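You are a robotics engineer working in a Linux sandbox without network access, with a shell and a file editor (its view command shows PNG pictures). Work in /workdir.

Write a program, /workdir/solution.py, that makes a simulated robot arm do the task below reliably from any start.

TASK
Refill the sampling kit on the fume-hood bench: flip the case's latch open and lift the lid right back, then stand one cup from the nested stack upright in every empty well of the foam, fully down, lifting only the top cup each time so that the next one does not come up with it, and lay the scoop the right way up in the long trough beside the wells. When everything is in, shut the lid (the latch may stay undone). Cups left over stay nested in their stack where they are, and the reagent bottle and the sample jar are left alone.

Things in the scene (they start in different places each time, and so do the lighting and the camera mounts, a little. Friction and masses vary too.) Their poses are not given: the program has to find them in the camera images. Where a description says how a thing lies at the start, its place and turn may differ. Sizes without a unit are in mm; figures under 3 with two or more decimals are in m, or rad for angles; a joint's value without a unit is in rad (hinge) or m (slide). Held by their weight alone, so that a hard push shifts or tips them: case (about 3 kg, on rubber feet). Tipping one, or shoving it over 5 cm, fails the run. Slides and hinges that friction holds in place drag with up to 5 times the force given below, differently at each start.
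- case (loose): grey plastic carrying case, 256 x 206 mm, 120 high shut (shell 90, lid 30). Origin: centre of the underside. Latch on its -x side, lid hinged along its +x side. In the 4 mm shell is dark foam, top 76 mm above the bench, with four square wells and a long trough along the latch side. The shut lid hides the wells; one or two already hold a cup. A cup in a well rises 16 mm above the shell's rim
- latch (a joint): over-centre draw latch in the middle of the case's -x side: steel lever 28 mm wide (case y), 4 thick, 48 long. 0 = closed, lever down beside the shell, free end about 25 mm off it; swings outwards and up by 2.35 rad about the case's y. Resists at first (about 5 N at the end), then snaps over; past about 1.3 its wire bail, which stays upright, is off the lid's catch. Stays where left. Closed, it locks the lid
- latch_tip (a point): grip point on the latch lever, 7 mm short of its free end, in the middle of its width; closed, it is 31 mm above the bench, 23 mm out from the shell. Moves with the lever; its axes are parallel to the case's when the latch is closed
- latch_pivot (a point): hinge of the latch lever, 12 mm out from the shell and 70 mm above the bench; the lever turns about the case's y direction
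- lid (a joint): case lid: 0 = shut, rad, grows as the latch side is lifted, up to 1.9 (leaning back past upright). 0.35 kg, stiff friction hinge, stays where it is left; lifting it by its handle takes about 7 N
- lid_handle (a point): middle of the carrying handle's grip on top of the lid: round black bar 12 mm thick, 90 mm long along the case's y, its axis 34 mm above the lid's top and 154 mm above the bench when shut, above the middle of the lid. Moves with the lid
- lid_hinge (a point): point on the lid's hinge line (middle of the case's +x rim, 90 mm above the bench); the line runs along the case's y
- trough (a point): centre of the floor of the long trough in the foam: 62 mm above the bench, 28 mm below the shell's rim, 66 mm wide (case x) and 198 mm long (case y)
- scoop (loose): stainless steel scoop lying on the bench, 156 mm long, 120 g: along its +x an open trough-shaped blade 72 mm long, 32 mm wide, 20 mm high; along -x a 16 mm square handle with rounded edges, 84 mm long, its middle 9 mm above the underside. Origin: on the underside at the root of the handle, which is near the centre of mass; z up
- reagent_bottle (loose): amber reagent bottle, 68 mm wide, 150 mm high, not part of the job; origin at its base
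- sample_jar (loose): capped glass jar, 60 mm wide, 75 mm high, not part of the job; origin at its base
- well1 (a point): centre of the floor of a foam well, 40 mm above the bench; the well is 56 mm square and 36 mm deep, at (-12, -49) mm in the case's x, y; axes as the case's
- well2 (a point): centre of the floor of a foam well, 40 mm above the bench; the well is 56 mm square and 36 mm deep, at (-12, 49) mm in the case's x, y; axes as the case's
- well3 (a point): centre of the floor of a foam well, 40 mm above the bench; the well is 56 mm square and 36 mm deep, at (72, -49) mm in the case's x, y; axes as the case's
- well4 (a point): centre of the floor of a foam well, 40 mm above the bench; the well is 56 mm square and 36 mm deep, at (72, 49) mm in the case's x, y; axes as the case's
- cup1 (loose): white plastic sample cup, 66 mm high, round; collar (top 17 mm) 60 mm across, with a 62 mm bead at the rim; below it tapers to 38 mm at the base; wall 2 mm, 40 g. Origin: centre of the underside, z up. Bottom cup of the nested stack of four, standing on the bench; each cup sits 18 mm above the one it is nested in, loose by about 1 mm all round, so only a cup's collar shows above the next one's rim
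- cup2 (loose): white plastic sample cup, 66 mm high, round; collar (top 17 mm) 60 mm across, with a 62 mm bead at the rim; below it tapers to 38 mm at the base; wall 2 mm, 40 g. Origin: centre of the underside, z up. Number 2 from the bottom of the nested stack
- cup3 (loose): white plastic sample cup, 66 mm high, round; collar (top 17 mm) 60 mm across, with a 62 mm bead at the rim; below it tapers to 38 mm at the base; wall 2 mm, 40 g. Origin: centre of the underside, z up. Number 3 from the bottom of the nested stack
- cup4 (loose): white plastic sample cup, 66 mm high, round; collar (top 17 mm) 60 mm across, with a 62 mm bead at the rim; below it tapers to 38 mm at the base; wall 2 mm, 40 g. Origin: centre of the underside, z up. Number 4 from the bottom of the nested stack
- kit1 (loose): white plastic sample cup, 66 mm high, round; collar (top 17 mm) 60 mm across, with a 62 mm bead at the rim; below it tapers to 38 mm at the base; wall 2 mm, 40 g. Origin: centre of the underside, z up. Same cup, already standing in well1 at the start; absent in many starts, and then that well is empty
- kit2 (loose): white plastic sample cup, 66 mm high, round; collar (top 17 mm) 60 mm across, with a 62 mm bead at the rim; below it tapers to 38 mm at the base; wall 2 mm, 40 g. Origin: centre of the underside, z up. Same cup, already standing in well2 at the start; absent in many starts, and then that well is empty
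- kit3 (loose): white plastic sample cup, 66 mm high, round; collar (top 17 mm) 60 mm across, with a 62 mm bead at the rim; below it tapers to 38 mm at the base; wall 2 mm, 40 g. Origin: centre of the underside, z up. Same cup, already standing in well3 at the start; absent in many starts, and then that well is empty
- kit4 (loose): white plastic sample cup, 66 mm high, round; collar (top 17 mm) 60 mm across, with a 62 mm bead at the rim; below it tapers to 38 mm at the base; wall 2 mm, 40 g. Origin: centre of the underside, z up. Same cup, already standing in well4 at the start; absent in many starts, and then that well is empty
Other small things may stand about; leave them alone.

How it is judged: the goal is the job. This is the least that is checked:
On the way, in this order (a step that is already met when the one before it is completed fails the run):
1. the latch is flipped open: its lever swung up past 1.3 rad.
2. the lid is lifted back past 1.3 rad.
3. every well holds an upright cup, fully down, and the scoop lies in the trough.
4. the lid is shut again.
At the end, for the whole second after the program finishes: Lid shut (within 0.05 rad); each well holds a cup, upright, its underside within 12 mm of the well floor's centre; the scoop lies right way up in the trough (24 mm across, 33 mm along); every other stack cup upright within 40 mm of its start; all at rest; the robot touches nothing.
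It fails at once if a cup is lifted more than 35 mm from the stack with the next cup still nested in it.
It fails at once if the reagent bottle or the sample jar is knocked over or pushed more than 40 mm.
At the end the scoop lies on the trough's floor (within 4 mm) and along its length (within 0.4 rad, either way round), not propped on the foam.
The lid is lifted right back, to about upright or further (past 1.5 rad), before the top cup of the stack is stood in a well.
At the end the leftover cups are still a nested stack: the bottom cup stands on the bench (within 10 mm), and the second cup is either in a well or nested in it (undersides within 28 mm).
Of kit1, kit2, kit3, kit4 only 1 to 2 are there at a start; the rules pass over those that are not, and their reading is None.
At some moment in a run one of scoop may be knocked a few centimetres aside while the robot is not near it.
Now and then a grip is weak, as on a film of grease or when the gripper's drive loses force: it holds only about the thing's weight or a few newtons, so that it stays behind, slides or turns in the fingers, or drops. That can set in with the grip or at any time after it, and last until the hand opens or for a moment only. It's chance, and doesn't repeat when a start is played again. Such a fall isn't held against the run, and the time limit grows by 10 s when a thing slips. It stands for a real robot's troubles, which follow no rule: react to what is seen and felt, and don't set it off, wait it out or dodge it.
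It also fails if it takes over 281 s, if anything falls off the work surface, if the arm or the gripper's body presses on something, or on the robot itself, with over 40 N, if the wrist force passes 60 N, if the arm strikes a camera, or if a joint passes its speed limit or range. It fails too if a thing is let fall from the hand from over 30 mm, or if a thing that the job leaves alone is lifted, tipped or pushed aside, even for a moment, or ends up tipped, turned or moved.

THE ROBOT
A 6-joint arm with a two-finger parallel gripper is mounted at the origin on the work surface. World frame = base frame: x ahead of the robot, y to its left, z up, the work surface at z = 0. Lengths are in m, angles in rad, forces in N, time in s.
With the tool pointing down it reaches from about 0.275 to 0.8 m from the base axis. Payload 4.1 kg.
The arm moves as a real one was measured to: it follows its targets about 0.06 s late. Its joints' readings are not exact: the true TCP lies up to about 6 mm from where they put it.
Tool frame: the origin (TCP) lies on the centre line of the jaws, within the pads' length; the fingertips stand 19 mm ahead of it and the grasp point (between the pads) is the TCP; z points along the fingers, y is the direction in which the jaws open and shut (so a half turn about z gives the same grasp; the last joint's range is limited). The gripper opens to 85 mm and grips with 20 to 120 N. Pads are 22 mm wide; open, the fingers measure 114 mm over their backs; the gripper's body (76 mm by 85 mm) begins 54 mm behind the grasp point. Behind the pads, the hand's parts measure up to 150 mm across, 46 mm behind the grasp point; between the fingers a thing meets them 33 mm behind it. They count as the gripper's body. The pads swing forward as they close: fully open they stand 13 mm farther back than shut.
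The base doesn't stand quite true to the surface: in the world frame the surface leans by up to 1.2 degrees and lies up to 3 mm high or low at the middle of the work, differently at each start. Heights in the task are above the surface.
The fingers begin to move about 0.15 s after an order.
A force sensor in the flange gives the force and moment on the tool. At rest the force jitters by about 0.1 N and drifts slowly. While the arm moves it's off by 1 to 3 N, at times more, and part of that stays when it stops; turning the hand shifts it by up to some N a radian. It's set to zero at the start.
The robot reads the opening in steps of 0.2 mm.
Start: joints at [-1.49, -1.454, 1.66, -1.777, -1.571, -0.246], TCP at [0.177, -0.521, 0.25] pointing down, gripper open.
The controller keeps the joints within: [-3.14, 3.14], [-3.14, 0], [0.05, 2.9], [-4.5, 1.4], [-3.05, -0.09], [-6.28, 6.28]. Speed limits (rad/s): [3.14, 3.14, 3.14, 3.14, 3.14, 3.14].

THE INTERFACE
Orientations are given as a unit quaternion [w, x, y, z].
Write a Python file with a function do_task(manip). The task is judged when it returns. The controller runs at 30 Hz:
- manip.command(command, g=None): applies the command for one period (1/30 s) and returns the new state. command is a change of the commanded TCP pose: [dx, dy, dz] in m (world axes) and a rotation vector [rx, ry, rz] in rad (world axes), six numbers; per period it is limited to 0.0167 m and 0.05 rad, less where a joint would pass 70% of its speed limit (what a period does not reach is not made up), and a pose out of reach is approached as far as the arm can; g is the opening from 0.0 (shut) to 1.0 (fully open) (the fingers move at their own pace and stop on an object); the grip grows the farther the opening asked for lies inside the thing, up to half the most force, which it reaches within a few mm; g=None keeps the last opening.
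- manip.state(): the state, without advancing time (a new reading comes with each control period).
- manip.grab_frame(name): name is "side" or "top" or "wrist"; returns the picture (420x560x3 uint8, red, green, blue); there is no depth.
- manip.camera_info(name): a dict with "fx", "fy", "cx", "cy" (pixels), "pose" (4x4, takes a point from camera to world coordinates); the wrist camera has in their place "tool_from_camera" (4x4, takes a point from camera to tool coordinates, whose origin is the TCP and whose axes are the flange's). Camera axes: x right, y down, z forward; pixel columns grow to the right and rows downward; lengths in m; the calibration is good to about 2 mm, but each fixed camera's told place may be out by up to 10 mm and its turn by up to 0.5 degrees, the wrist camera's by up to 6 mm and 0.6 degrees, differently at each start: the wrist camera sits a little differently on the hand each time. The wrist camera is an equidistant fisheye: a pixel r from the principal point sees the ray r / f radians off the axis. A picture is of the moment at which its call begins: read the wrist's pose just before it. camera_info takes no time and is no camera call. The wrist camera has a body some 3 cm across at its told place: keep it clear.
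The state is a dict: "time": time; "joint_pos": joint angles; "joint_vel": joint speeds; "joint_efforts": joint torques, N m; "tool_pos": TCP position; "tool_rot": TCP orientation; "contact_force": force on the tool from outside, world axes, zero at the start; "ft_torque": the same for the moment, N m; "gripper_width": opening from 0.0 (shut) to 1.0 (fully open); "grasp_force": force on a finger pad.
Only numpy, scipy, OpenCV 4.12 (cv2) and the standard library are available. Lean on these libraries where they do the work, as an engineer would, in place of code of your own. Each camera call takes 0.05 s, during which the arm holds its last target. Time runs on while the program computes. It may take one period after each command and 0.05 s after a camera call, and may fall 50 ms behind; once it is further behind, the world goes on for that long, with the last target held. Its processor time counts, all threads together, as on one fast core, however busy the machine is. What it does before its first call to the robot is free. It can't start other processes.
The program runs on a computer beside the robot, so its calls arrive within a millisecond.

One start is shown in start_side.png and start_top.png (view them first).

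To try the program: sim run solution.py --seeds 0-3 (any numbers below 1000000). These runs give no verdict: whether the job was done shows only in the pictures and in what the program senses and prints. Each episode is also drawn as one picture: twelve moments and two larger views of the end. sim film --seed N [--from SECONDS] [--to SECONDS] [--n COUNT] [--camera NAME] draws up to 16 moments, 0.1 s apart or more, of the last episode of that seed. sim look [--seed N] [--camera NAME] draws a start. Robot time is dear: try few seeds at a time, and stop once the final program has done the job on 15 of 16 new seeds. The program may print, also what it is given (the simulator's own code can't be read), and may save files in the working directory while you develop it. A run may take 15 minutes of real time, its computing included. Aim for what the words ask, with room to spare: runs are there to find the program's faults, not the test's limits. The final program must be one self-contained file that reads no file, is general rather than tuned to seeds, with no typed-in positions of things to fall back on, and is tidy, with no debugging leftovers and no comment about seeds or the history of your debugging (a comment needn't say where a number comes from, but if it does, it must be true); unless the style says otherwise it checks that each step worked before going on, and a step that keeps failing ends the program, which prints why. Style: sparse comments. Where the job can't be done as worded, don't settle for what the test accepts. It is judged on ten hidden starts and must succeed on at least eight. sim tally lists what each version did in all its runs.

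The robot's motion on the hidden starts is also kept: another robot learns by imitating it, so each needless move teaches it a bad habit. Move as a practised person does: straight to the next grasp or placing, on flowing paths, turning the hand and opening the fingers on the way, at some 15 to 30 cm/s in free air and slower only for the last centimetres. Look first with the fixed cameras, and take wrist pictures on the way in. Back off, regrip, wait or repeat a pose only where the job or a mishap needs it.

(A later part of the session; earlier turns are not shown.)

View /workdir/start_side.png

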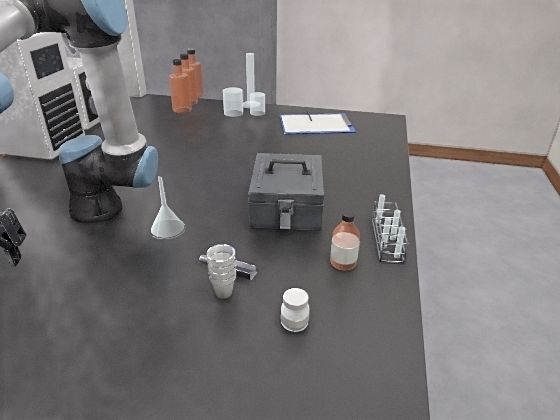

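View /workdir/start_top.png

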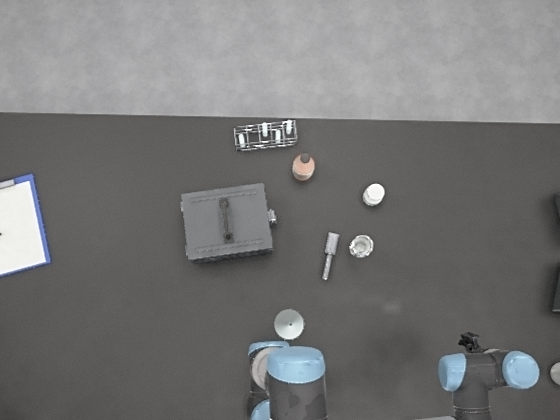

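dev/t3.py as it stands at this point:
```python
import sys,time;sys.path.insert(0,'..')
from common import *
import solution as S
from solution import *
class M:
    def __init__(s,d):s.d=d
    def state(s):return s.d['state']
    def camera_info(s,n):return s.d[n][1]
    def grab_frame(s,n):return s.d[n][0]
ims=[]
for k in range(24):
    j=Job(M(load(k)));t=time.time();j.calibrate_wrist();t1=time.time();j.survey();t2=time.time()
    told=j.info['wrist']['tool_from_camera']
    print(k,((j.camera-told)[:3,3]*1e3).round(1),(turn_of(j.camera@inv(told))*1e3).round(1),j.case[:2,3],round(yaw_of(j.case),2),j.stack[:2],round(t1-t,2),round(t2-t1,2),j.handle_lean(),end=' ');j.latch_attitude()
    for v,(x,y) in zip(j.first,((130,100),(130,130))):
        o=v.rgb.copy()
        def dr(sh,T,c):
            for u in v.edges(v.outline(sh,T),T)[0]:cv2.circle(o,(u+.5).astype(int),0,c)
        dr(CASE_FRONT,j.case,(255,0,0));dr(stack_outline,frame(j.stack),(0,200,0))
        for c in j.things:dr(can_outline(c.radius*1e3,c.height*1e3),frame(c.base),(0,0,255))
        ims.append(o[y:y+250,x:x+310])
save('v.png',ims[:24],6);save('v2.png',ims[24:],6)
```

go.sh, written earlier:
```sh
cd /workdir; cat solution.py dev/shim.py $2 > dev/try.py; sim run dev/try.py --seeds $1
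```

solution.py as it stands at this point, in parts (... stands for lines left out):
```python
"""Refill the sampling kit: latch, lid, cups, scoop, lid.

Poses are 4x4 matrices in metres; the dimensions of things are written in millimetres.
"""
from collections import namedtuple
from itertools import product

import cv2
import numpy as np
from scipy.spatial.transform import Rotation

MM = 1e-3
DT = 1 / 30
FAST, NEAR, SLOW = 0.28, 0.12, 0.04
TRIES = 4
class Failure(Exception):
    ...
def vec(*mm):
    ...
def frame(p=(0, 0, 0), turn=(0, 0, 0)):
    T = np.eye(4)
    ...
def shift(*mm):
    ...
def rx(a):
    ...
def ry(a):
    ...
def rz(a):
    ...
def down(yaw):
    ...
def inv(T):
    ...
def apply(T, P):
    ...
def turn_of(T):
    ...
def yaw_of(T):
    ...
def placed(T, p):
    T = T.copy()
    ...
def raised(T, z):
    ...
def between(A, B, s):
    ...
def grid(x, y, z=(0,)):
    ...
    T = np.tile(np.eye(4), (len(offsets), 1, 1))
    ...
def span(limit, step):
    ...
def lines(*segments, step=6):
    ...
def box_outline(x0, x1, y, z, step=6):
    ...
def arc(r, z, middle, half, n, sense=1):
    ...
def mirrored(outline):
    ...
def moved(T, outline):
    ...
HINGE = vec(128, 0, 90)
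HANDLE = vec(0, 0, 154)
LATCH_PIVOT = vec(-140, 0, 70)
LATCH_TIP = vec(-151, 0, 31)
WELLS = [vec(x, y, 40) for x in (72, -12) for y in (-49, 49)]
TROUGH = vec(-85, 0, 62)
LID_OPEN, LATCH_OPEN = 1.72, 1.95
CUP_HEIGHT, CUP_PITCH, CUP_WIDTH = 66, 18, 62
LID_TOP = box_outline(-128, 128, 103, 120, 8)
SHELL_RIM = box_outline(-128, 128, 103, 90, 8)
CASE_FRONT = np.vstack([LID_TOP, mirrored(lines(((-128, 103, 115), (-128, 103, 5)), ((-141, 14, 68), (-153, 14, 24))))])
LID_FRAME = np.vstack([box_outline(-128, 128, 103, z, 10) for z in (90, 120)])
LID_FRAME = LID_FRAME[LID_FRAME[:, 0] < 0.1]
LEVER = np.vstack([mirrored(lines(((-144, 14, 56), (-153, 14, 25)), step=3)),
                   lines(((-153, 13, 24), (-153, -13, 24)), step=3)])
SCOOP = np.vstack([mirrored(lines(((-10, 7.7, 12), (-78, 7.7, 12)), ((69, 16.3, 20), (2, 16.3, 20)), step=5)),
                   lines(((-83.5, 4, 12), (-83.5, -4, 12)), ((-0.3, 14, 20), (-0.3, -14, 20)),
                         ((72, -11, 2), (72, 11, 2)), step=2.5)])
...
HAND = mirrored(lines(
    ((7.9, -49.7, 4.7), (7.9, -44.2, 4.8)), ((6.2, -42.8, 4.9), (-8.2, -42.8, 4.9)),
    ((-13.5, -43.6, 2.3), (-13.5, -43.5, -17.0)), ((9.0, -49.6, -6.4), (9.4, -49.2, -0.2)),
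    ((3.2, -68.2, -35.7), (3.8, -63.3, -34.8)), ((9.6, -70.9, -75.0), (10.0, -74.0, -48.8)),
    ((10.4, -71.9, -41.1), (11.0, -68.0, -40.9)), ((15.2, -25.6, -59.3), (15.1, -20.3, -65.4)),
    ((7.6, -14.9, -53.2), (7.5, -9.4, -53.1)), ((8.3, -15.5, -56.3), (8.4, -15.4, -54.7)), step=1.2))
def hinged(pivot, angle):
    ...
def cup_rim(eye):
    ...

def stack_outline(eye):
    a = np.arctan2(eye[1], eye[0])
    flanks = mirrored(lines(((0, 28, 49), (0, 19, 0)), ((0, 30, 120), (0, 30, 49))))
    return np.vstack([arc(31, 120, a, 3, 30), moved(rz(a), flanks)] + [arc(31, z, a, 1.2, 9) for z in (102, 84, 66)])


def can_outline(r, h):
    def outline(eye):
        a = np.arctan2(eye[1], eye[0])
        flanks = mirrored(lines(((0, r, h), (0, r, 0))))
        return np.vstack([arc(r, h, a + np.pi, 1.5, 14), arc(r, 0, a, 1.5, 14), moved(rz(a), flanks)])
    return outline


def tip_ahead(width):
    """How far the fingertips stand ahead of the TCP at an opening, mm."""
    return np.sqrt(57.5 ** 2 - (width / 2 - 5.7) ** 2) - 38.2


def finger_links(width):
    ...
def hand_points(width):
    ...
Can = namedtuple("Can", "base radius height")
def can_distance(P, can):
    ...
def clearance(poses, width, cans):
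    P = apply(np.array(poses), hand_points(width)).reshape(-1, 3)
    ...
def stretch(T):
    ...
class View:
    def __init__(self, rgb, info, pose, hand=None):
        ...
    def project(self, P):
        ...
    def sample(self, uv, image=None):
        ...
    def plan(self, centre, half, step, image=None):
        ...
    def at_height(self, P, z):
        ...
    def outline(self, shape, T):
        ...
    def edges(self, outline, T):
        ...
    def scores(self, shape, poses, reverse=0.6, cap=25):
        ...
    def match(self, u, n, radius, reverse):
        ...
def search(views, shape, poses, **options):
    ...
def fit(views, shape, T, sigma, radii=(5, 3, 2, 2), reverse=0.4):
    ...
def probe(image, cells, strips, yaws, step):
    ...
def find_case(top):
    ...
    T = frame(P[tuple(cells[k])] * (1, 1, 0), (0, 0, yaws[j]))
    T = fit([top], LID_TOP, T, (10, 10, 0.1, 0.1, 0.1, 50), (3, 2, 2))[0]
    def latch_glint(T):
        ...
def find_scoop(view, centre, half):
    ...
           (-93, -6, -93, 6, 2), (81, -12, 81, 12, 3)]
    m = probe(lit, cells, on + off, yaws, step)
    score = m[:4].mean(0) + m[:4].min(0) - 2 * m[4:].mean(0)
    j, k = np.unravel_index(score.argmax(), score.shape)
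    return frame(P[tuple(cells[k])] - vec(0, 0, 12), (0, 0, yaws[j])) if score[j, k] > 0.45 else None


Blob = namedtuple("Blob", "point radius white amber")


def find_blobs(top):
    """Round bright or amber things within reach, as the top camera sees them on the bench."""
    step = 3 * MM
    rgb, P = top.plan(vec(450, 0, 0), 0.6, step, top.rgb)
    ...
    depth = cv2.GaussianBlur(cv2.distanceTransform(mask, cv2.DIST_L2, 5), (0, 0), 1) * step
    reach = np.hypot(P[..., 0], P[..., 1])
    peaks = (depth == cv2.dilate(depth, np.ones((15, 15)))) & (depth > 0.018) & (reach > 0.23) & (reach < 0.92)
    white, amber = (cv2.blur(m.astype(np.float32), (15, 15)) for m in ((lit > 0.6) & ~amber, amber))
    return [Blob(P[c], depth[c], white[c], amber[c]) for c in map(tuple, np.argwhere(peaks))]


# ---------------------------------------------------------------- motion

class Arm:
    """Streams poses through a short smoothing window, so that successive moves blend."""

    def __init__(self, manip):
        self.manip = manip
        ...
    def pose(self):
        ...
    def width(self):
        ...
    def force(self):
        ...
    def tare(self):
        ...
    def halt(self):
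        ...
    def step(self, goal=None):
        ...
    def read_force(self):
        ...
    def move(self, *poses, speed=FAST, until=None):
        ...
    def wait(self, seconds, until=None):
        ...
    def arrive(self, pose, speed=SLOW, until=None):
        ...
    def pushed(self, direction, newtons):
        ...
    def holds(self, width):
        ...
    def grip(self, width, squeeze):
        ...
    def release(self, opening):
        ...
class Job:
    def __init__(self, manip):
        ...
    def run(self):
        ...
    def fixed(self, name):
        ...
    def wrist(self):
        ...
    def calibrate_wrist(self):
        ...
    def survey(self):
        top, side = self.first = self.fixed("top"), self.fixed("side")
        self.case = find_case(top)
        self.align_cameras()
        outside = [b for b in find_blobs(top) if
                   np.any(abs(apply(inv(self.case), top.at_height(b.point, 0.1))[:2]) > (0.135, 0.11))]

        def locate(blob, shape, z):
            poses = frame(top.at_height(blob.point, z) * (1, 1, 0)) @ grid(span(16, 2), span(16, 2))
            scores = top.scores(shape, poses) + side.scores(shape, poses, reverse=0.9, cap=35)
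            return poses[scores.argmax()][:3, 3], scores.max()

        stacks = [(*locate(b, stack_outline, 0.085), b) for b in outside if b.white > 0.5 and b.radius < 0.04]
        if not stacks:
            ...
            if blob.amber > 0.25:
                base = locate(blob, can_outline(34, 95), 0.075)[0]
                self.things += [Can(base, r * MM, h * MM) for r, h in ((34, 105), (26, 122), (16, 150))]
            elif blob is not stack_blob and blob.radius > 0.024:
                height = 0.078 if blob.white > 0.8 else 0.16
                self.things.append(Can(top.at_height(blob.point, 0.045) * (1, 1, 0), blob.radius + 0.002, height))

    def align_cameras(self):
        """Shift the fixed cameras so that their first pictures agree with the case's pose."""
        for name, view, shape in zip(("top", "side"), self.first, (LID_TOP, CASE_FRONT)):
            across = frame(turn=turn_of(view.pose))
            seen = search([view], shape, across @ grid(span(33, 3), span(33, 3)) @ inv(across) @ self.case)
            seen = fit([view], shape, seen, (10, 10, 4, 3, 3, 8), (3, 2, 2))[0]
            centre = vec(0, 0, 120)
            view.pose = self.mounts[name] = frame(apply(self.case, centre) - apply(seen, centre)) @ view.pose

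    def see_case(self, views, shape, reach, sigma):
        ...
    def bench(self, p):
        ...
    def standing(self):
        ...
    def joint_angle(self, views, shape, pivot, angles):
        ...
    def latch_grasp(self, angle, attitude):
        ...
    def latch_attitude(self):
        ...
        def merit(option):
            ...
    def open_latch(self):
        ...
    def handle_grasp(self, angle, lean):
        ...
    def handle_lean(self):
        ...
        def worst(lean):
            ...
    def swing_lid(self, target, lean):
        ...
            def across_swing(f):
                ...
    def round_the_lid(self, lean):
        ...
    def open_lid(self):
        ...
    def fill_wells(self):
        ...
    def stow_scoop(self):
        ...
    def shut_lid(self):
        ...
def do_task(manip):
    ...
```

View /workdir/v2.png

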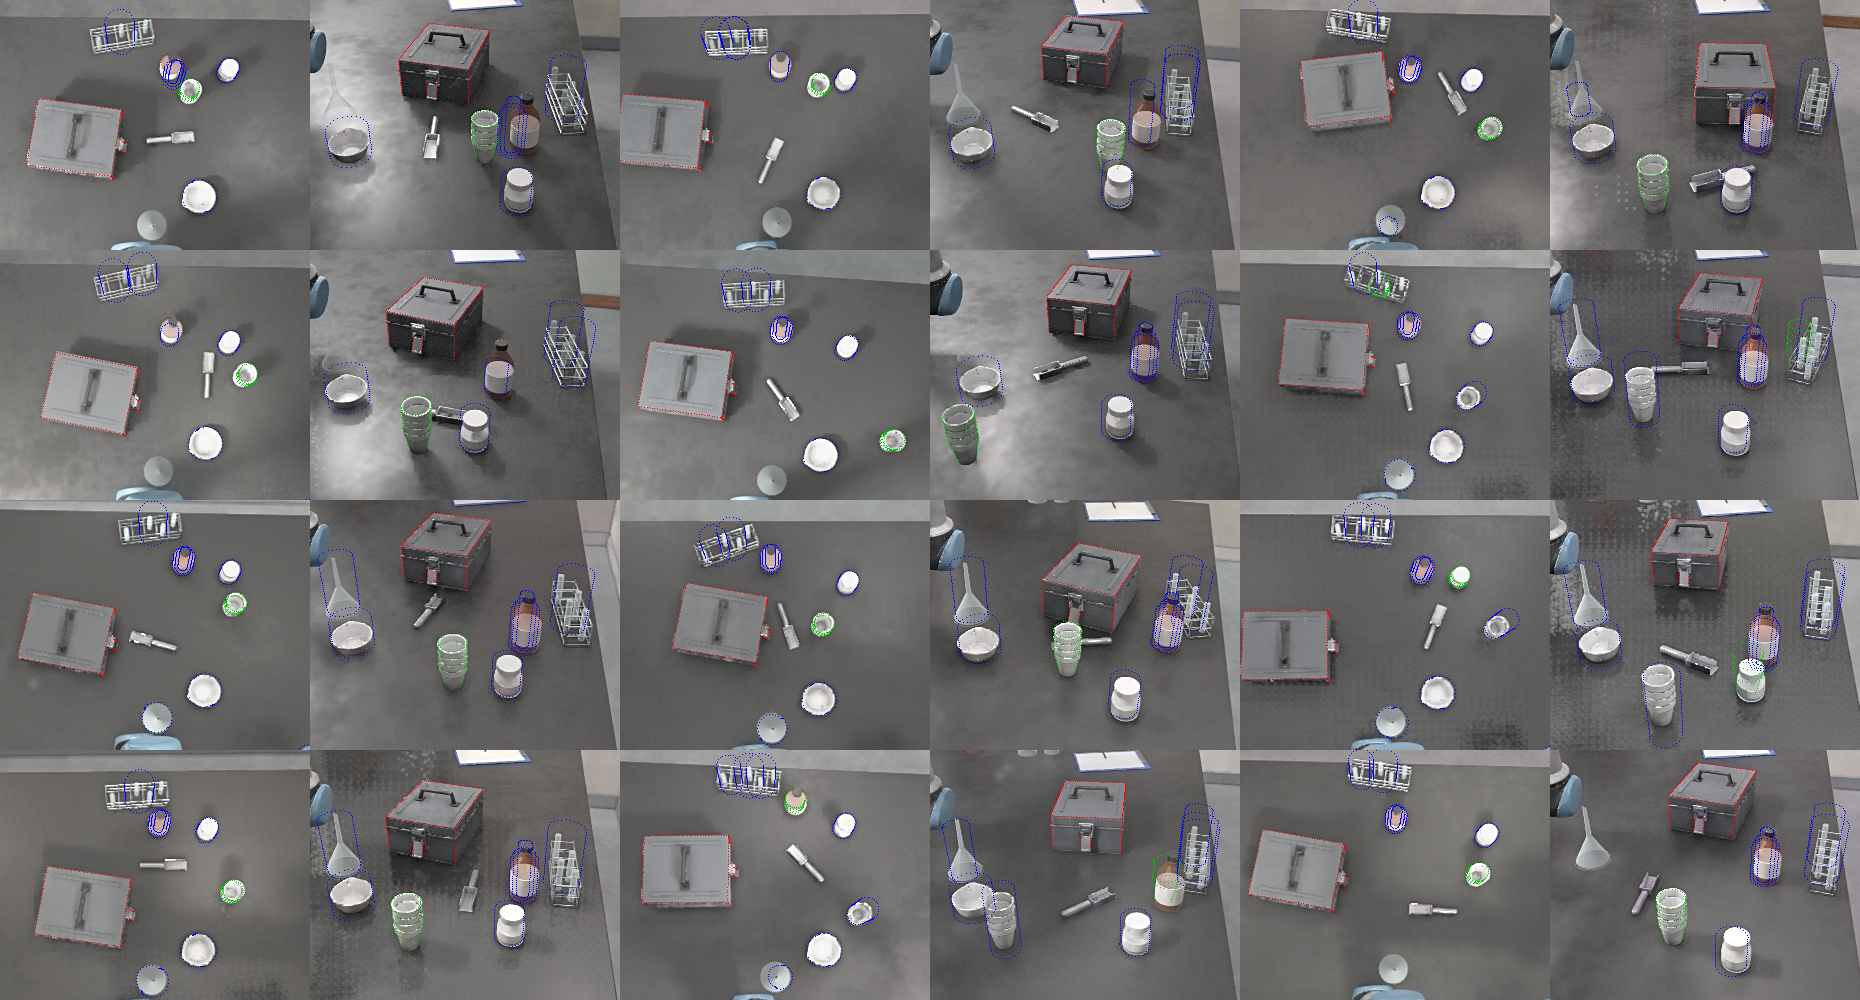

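```bash
cd /workdir; python3 - <<'E'
s=open('solution.py').read()
a=s.index('Blob = namedtuple');b=s.index('# ---------------------------------------------------------------- motion')
s=s[:a]+'''Blob = namedtuple("Blob", "point radius white")


def find_blobs(top):
    """Bright things within reach, as the top camera sees them against the bench."""
    step = 3 * MM
    rgb, P = top.plan(vec(450, 0, 0), 0.6, step, top.rgb)
    lit = cv2.morphologyEx(np.log(rgb.max(2) + np.float32(10)), cv2.MORPH_TOPHAT, np.ones((45, 45)))
    mask = cv2.morphologyEx((lit > 0.42).astype(np.uint8), cv2.MORPH_CLOSE, np.ones((3, 3)))
    cv2.drawContours(mask, cv2.findContours(mask, cv2.RETR_EXTERNAL, cv2.CHAIN_APPROX_SIMPLE)[0], -1, 1, -1)
    depth = cv2.GaussianBlur(cv2.distanceTransform(mask, cv2.DIST_L2, 5), (0, 0), 1) * step
    reach = np.hypot(P[..., 0], P[..., 1])
    peaks = (depth == cv2.dilate(depth, np.ones((15, 15)))) & (depth > 0.02) & (reach > 0.23) & (reach < 0.92)
    white = cv2.blur((lit > 0.6).astype(np.float32), (13, 13))
    return [Blob(P[c], depth[c], white[c]) for c in map(tuple, np.argwhere(peaks))]


def find_stack(top, side, blobs):
    """The blob that the side camera sees as a stack of cups, and the stack's base."""
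    def rated(blob):
        poses = frame(top.at_height(blob.point, 0.085) * (1, 1, 0)) @ grid(span(21, 3), span(21, 3))
        above, beside = top.scores(stack_outline, poses, 0, 50), side.scores(stack_outline, poses, 0.9, 40)
        near = np.linalg.norm(poses[:, :3, 3] - poses[above.argmax(), :3, 3], axis=1) < 0.013
        return 2 * beside[near].max() - beside.mean() + above.max(), blob, poses[(above + beside).argmax(), :3, 3]
    options = [rated(b) for b in blobs if 0.026 < b.radius < 0.04]
    print([(round(float(o[0])), o[2][:2].round(2).tolist()) for o in options])
    if not options:
        raise Failure("the stack of cups is not in sight")
    return max(options, key=lambda o: o[0])[1:]


def find_bottle(top, side):
    """The base of the amber bottle, from the outline of its colour."""
    views = [copy(top), copy(side)]
    for view in views:
        red, _, blue = cv2.split(cv2.GaussianBlur(view.rgb, (0, 0), 0.7).astype(np.float32))
        view.grey = 100 * np.clip((red - blue) / (red + blue + 20), 0, 0.2)
    amber, P = views[0].plan(vec(500, 0, 80), 0.4, 4 * MM)
    amber = cv2.blur(amber, (15, 15)) * (np.hypot(P[..., 0], P[..., 1]) < 0.9)
    guess = frame(P[np.unravel_index(amber.argmax(), amber.shape)] * (1, 1, 0))
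    return search(views, bottle_outline, guess @ grid(span(24, 2), span(24, 2)), reverse=0)[:3, 3]


'''+s[b:]
a=s.index('def can_outline');b=s.index('def tip_ahead')
s=s[:a]+'''def bottle_outline(eye):
    a = np.arctan2(eye[1], eye[0])
    flanks = mirrored(lines(((0, 34, 0), (0, 34, 100))))
    return np.vstack([arc(34, 100, a + np.pi / 2, 0.7, 8), arc(34, 100, a - np.pi / 2, 0.7, 8),
                      arc(34, 0, a, 1.5, 14), moved(rz(a), flanks)])


'''+s[b:]
s=s.replace("((0, 28, 49), (0, 19, 0)), ((0, 30, 120), (0, 30, 49))","((0, 19, 0), (0, 28, 49)), ((0, 30, 49), (0, 30, 120))")
a=s.index('\n        def locate(blob');b=s.index('    def align_cameras')
s=s[:a]+'''        bottle = find_bottle(top, side)
        blobs = [b for b in outside if np.linalg.norm((top.at_height(b.point, 0.07) - bottle)[:2]) > 0.04]
        stack_blob, self.stack = find_stack(top, side, blobs)
        self.things = [Can(bottle, r * MM, h * MM) for r, h in ((34, 105), (26, 122), (16, 150))]
        # The white things, jar and dish, are low; anything else is taken to be tall.
        self.things += [Can(top.at_height(b.point, 0.04) * (1, 1, 0), b.radius + 0.002, 0.078 if b.white > 0.8 else 0.16)
                        for b in blobs if b is not stack_blob and b.radius > 0.024]

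'''+s[b:]
s=s.replace("from itertools","from copy import copy\nfrom itertools")
open('solution.py','w').write(s)
s=open('dev/t3.py').read()
s=s.replace("ims=[]","""def can_outline(r,h):
    return lambda e:np.vstack([arc(r,h,0,3,20),arc(r,0,0,3,20)])
ims=[]""")
open('dev/t3.py','w').write(s)
E
cd dev; python3 t3.py | grep '^\['
```

View /workdir/v2.png

```text
[(0, [-0.15, -0.59]), (33, [0.15, -0.51]), (92, [0.47, -0.36]), (60, [0.71, -0.28])]
[(37, [0.13, -0.5]), (63, [0.69, -0.29]), (85, [0.58, -0.26]), (55, [0.82, 0.03]), (58, [0.82, 0.03]), (34, [0.8, 0.15])]
[(7, [0.06, -0.56]), (90, [0.47, -0.3]), (68, [0.69, -0.27]), (44, [0.83, -0.02])]
[(36, [0.16, -0.53]), (70, [0.75, -0.3]), (98, [0.41, -0.17])]
[(59, [0.69, -0.33]), (89, [0.5, -0.23])]
[(30, [0.13, -0.49]), (57, [0.69, -0.26]), (67, [0.38, -0.23])]
[(0, [-0.15, -0.59]), (0, [-0.11, -0.59]), (0, [-0.11, -0.59]), (0, [-0.1, -0.59]), (0, [-0.1, -0.59]), (28, [0.13, -0.53]), (69, [0.75, -0.32]), (92, [0.36, -0.23])]
[(91, [0.46, -0.36]), (65, [0.73, -0.31])]
[(32, [0.14, -0.53]), (94, [0.39, -0.34]), (69, [0.67, -0.28])]
[(9, [0.05, -0.57]), (34, [0.15, -0.52]), (66, [0.69, -0.28]), (94, [0.62, -0.22]), (66, [0.89, -0.06]), (62, [0.88, -0.02]), (39, [0.88, 0.08])]
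[(31, [0.13, -0.51]), (94, [0.44, -0.31]), (61, [0.7, -0.3])]
[(94, [0.58, -0.36]), (67, [0.69, -0.26]), (36, [0.8, 0.09])]
[(19, [0.03, -0.56]), (30, [0.15, -0.5]), (64, [0.74, -0.28]), (86, [0.67, -0.16])]
[(0, [-0.15, -0.59]), (31, [0.13, -0.49]), (67, [0.7, -0.26]), (90, [0.69, -0.17])]
[(10, [0.11, -0.55]), (85, [0.54, -0.34]), (74, [0.69, -0.29])]
[(35, [0.15, -0.49]), (87, [0.55, -0.3]), (68, [0.66, -0.26])]
[(30, [0.13, -0.51]), (87, [0.39, -0.41]), (63, [0.68, -0.27])]
[(0, [-0.15, -0.59]), (0, [-0.15, -0.59]), (0, [-0.14, -0.59]), (0, [-0.14, -0.59]), (36, [0.13, -0.51]), (61, [0.68, -0.29]), (91, [0.48, -0.24]), (42, [0.83, 0.02]), (36, [0.86, 0.06])]
[(10, [0.16, -0.55]), (37, [0.16, -0.51]), (91, [0.61, -0.28]), (61, [0.71, -0.26])]
[(34, [0.16, -0.5]), (63, [0.71, -0.27]), (91, [0.58, -0.2])]
[(88, [0.54, -0.39]), (70, [0.71, -0.27])]
[(0, [-0.15, -0.59]), (87, [0.53, -0.29]), (65, [0.73, -0.22])]
[(22, [0.12, -0.55]), (92, [0.45, -0.29]), (60, [0.72, -0.25]), (40, [0.25, -0.08]), (52, [0.88, 0.14])]
[(57, [0.68, -0.34]), (97, [0.55, -0.31]), (46, [0.89, 0.08])]
```

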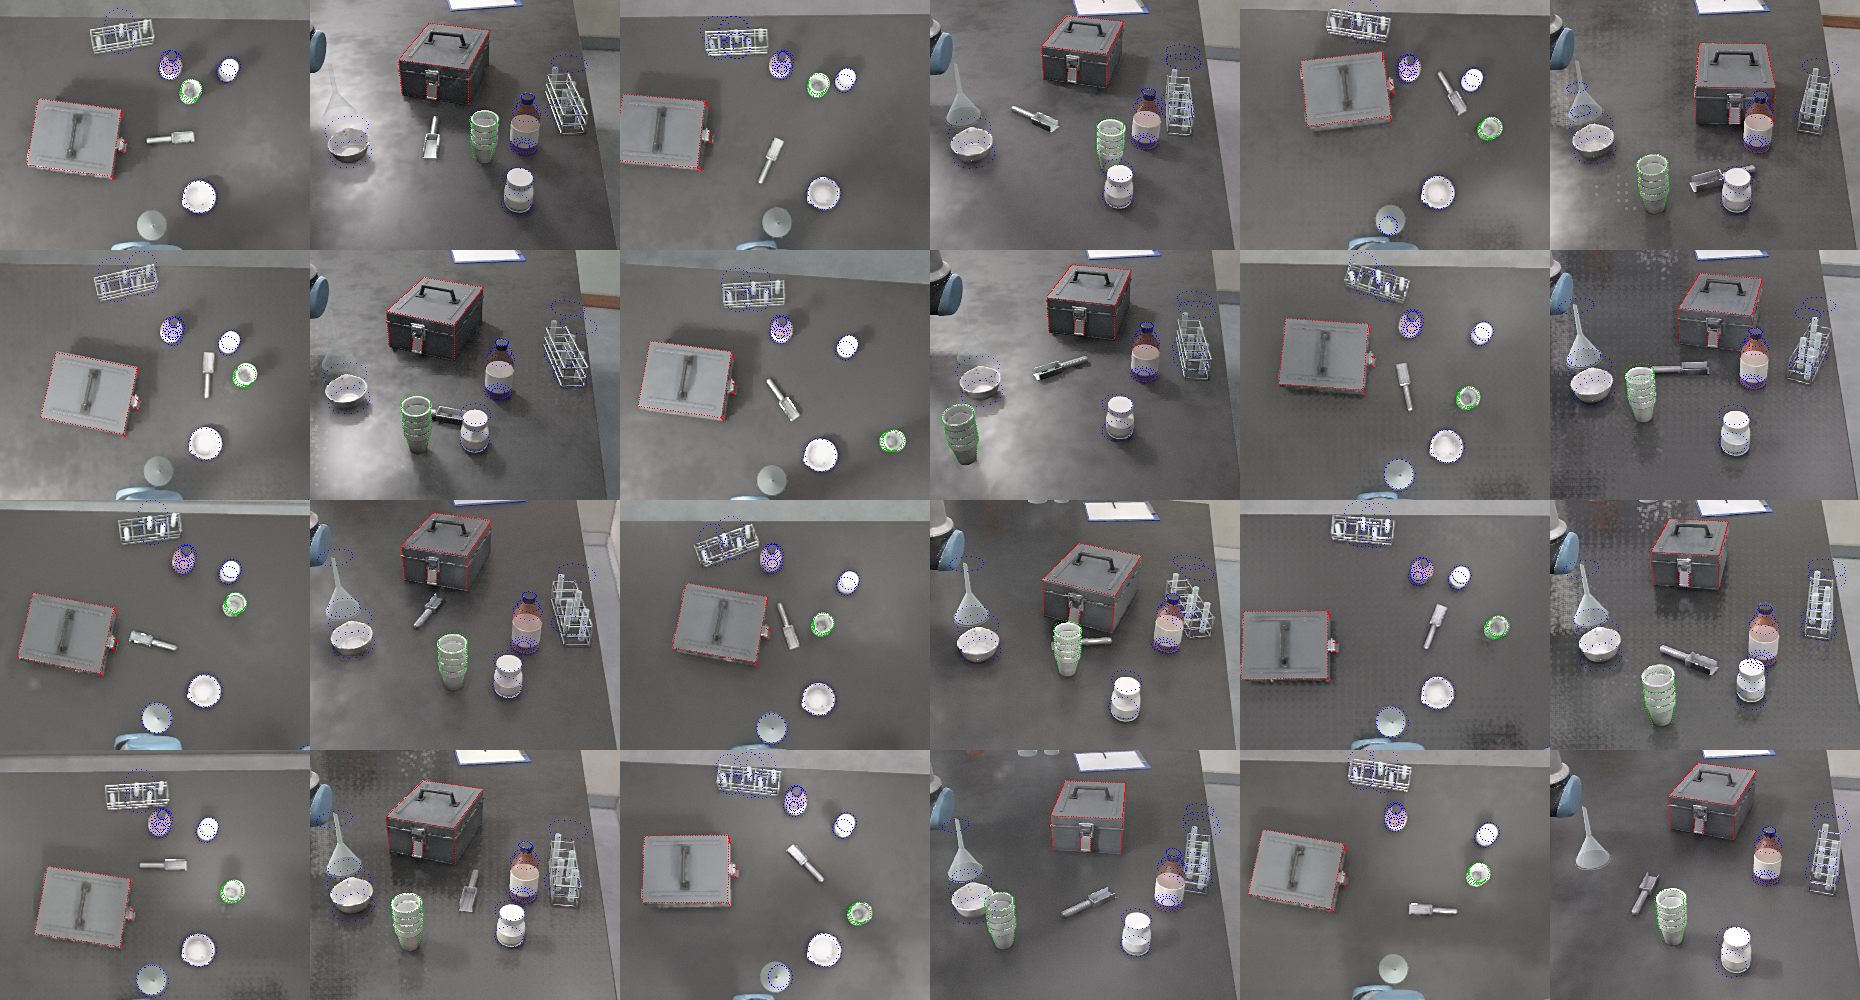

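```bash
cd /workdir; python3 - <<'E'
s=open('solution.py').read()
s=s.replace("""        return 2 * beside[near].max() - beside.mean() + above.max(), blob, poses[(above + beside).argmax(), :3, 3]
""","""        rim, floor = (top.sample(top.project(apply(poses[above.argmax()], arc(r, z, 0, 3, 16)[:, :3]))).mean()
                      for r, z in ((26, 115), (9, 90)))
        rating = 2 * beside[near].max() - beside.mean() + above.max() + np.clip(rim - floor, -20, 25)
        return rating, blob, poses[(above + beside).argmax(), :3, 3]
""")
open('solution.py','w').write(s)
E
cd dev; python3 t3.py | grep '^\[' | cut -c1-200; cd ..; sed -i '/print(\[(round/d' solution.py; dev/go.sh 0
```

```text
[(1, [-0.15, -0.59]), (28, [0.15, -0.51]), (117, [0.47, -0.36]), (53, [0.71, -0.28])]
[(31, [0.13, -0.5]), (50, [0.69, -0.29]), (110, [0.58, -0.26]), (61, [0.82, 0.03]), (51, [0.82, 0.03]), (17, [0.8, 0.15])]
[(4, [0.06, -0.56]), (115, [0.47, -0.3]), (62, [0.69, -0.27]), (24, [0.83, -0.02])]
[(22, [0.16, -0.53]), (65, [0.75, -0.3]), (123, [0.41, -0.17])]
[(48, [0.69, -0.33]), (92, [0.5, -0.23])]
[(26, [0.13, -0.49]), (47, [0.69, -0.26]), (92, [0.38, -0.23])]
[(-5, [-0.15, -0.59]), (-6, [-0.11, -0.59]), (-6, [-0.11, -0.59]), (-6, [-0.1, -0.59]), (-6, [-0.1, -0.59]), (15, [0.13, -0.53]), (59, [0.75, -0.32]), (117, [0.36, -0.23])]
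[(116, [0.46, -0.36]), (62, [0.73, -0.31])]
[(24, [0.14, -0.53]), (119, [0.39, -0.34]), (50, [0.67, -0.28])]
[(5, [0.05, -0.57]), (19, [0.15, -0.52]), (55, [0.69, -0.28]), (119, [0.62, -0.22]), (46, [0.89, -0.06]), (87, [0.88, -0.02]), (64, [0.88, 0.08])]
[(22, [0.13, -0.51]), (119, [0.44, -0.31]), (46, [0.7, -0.3])]
[(119, [0.58, -0.36]), (67, [0.69, -0.26]), (61, [0.8, 0.09])]
[(10, [0.03, -0.56]), (19, [0.15, -0.5]), (44, [0.74, -0.28]), (111, [0.67, -0.16])]
[(3, [-0.15, -0.59]), (26, [0.13, -0.49]), (47, [0.7, -0.26]), (115, [0.69, -0.17])]
[(12, [0.11, -0.55]), (110, [0.54, -0.34]), (62, [0.69, -0.29])]
[(26, [0.15, -0.49]), (112, [0.55, -0.3]), (59, [0.66, -0.26])]
[(24, [0.13, -0.51]), (112, [0.39, -0.41]), (56, [0.68, -0.27])]
[(5, [-0.15, -0.59]), (5, [-0.15, -0.59]), (5, [-0.14, -0.59]), (5, [-0.14, -0.59]), (28, [0.13, -0.51]), (46, [0.68, -0.29]), (116, [0.48, -0.24]), (67, [0.83, 0.02]), (61, [0.86, 0.06])]
[(28, [0.16, -0.55]), (26, [0.16, -0.51]), (116, [0.61, -0.28]), (46, [0.71, -0.26])]
[(27, [0.16, -0.5]), (45, [0.71, -0.27]), (116, [0.58, -0.2])]
[(113, [0.54, -0.39]), (59, [0.71, -0.27])]
[(-4, [-0.15, -0.59]), (112, [0.53, -0.29]), (57, [0.73, -0.22])]
[(2, [0.12, -0.55]), (117, [0.45, -0.29]), (56, [0.72, -0.25]), (20, [0.25, -0.08]), (32, [0.88, 0.14])]
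[(48, [0.68, -0.34]), (122, [0.55, -0.31]), (26, [0.89, 0.08])]
seed 0: ran (12.0 s, 0.17 s of it while the program computed)
  peaks (forces smoothed over 0.04 s; joint_speed as a share of its limit): {'wrist_N': 61.28, 'joint_speed': 0.68}
  printed:
    [0.3] latch 0.6 0 0.015
    [3.1] case 1.0 [-1.328 13.541  5.458] [  0.864 -11.308  24.549]
    [3.5] case 1.0 [ 0.111 -0.309  0.03 ] [-1.634 -0.036  0.507]
    [7.3] angle 1.52 24.832 14.929
    [7.3] lean 0.7
    [8.5] case 1.0 [-0.88   0.046 -0.854] [ 2.532  1.857 -0.913]
    [11.9] Stopped: the hand meets too much force.
    log 0
seed 0 drawn, picture: /workdir/pics/film_26_0.png
1 run
```

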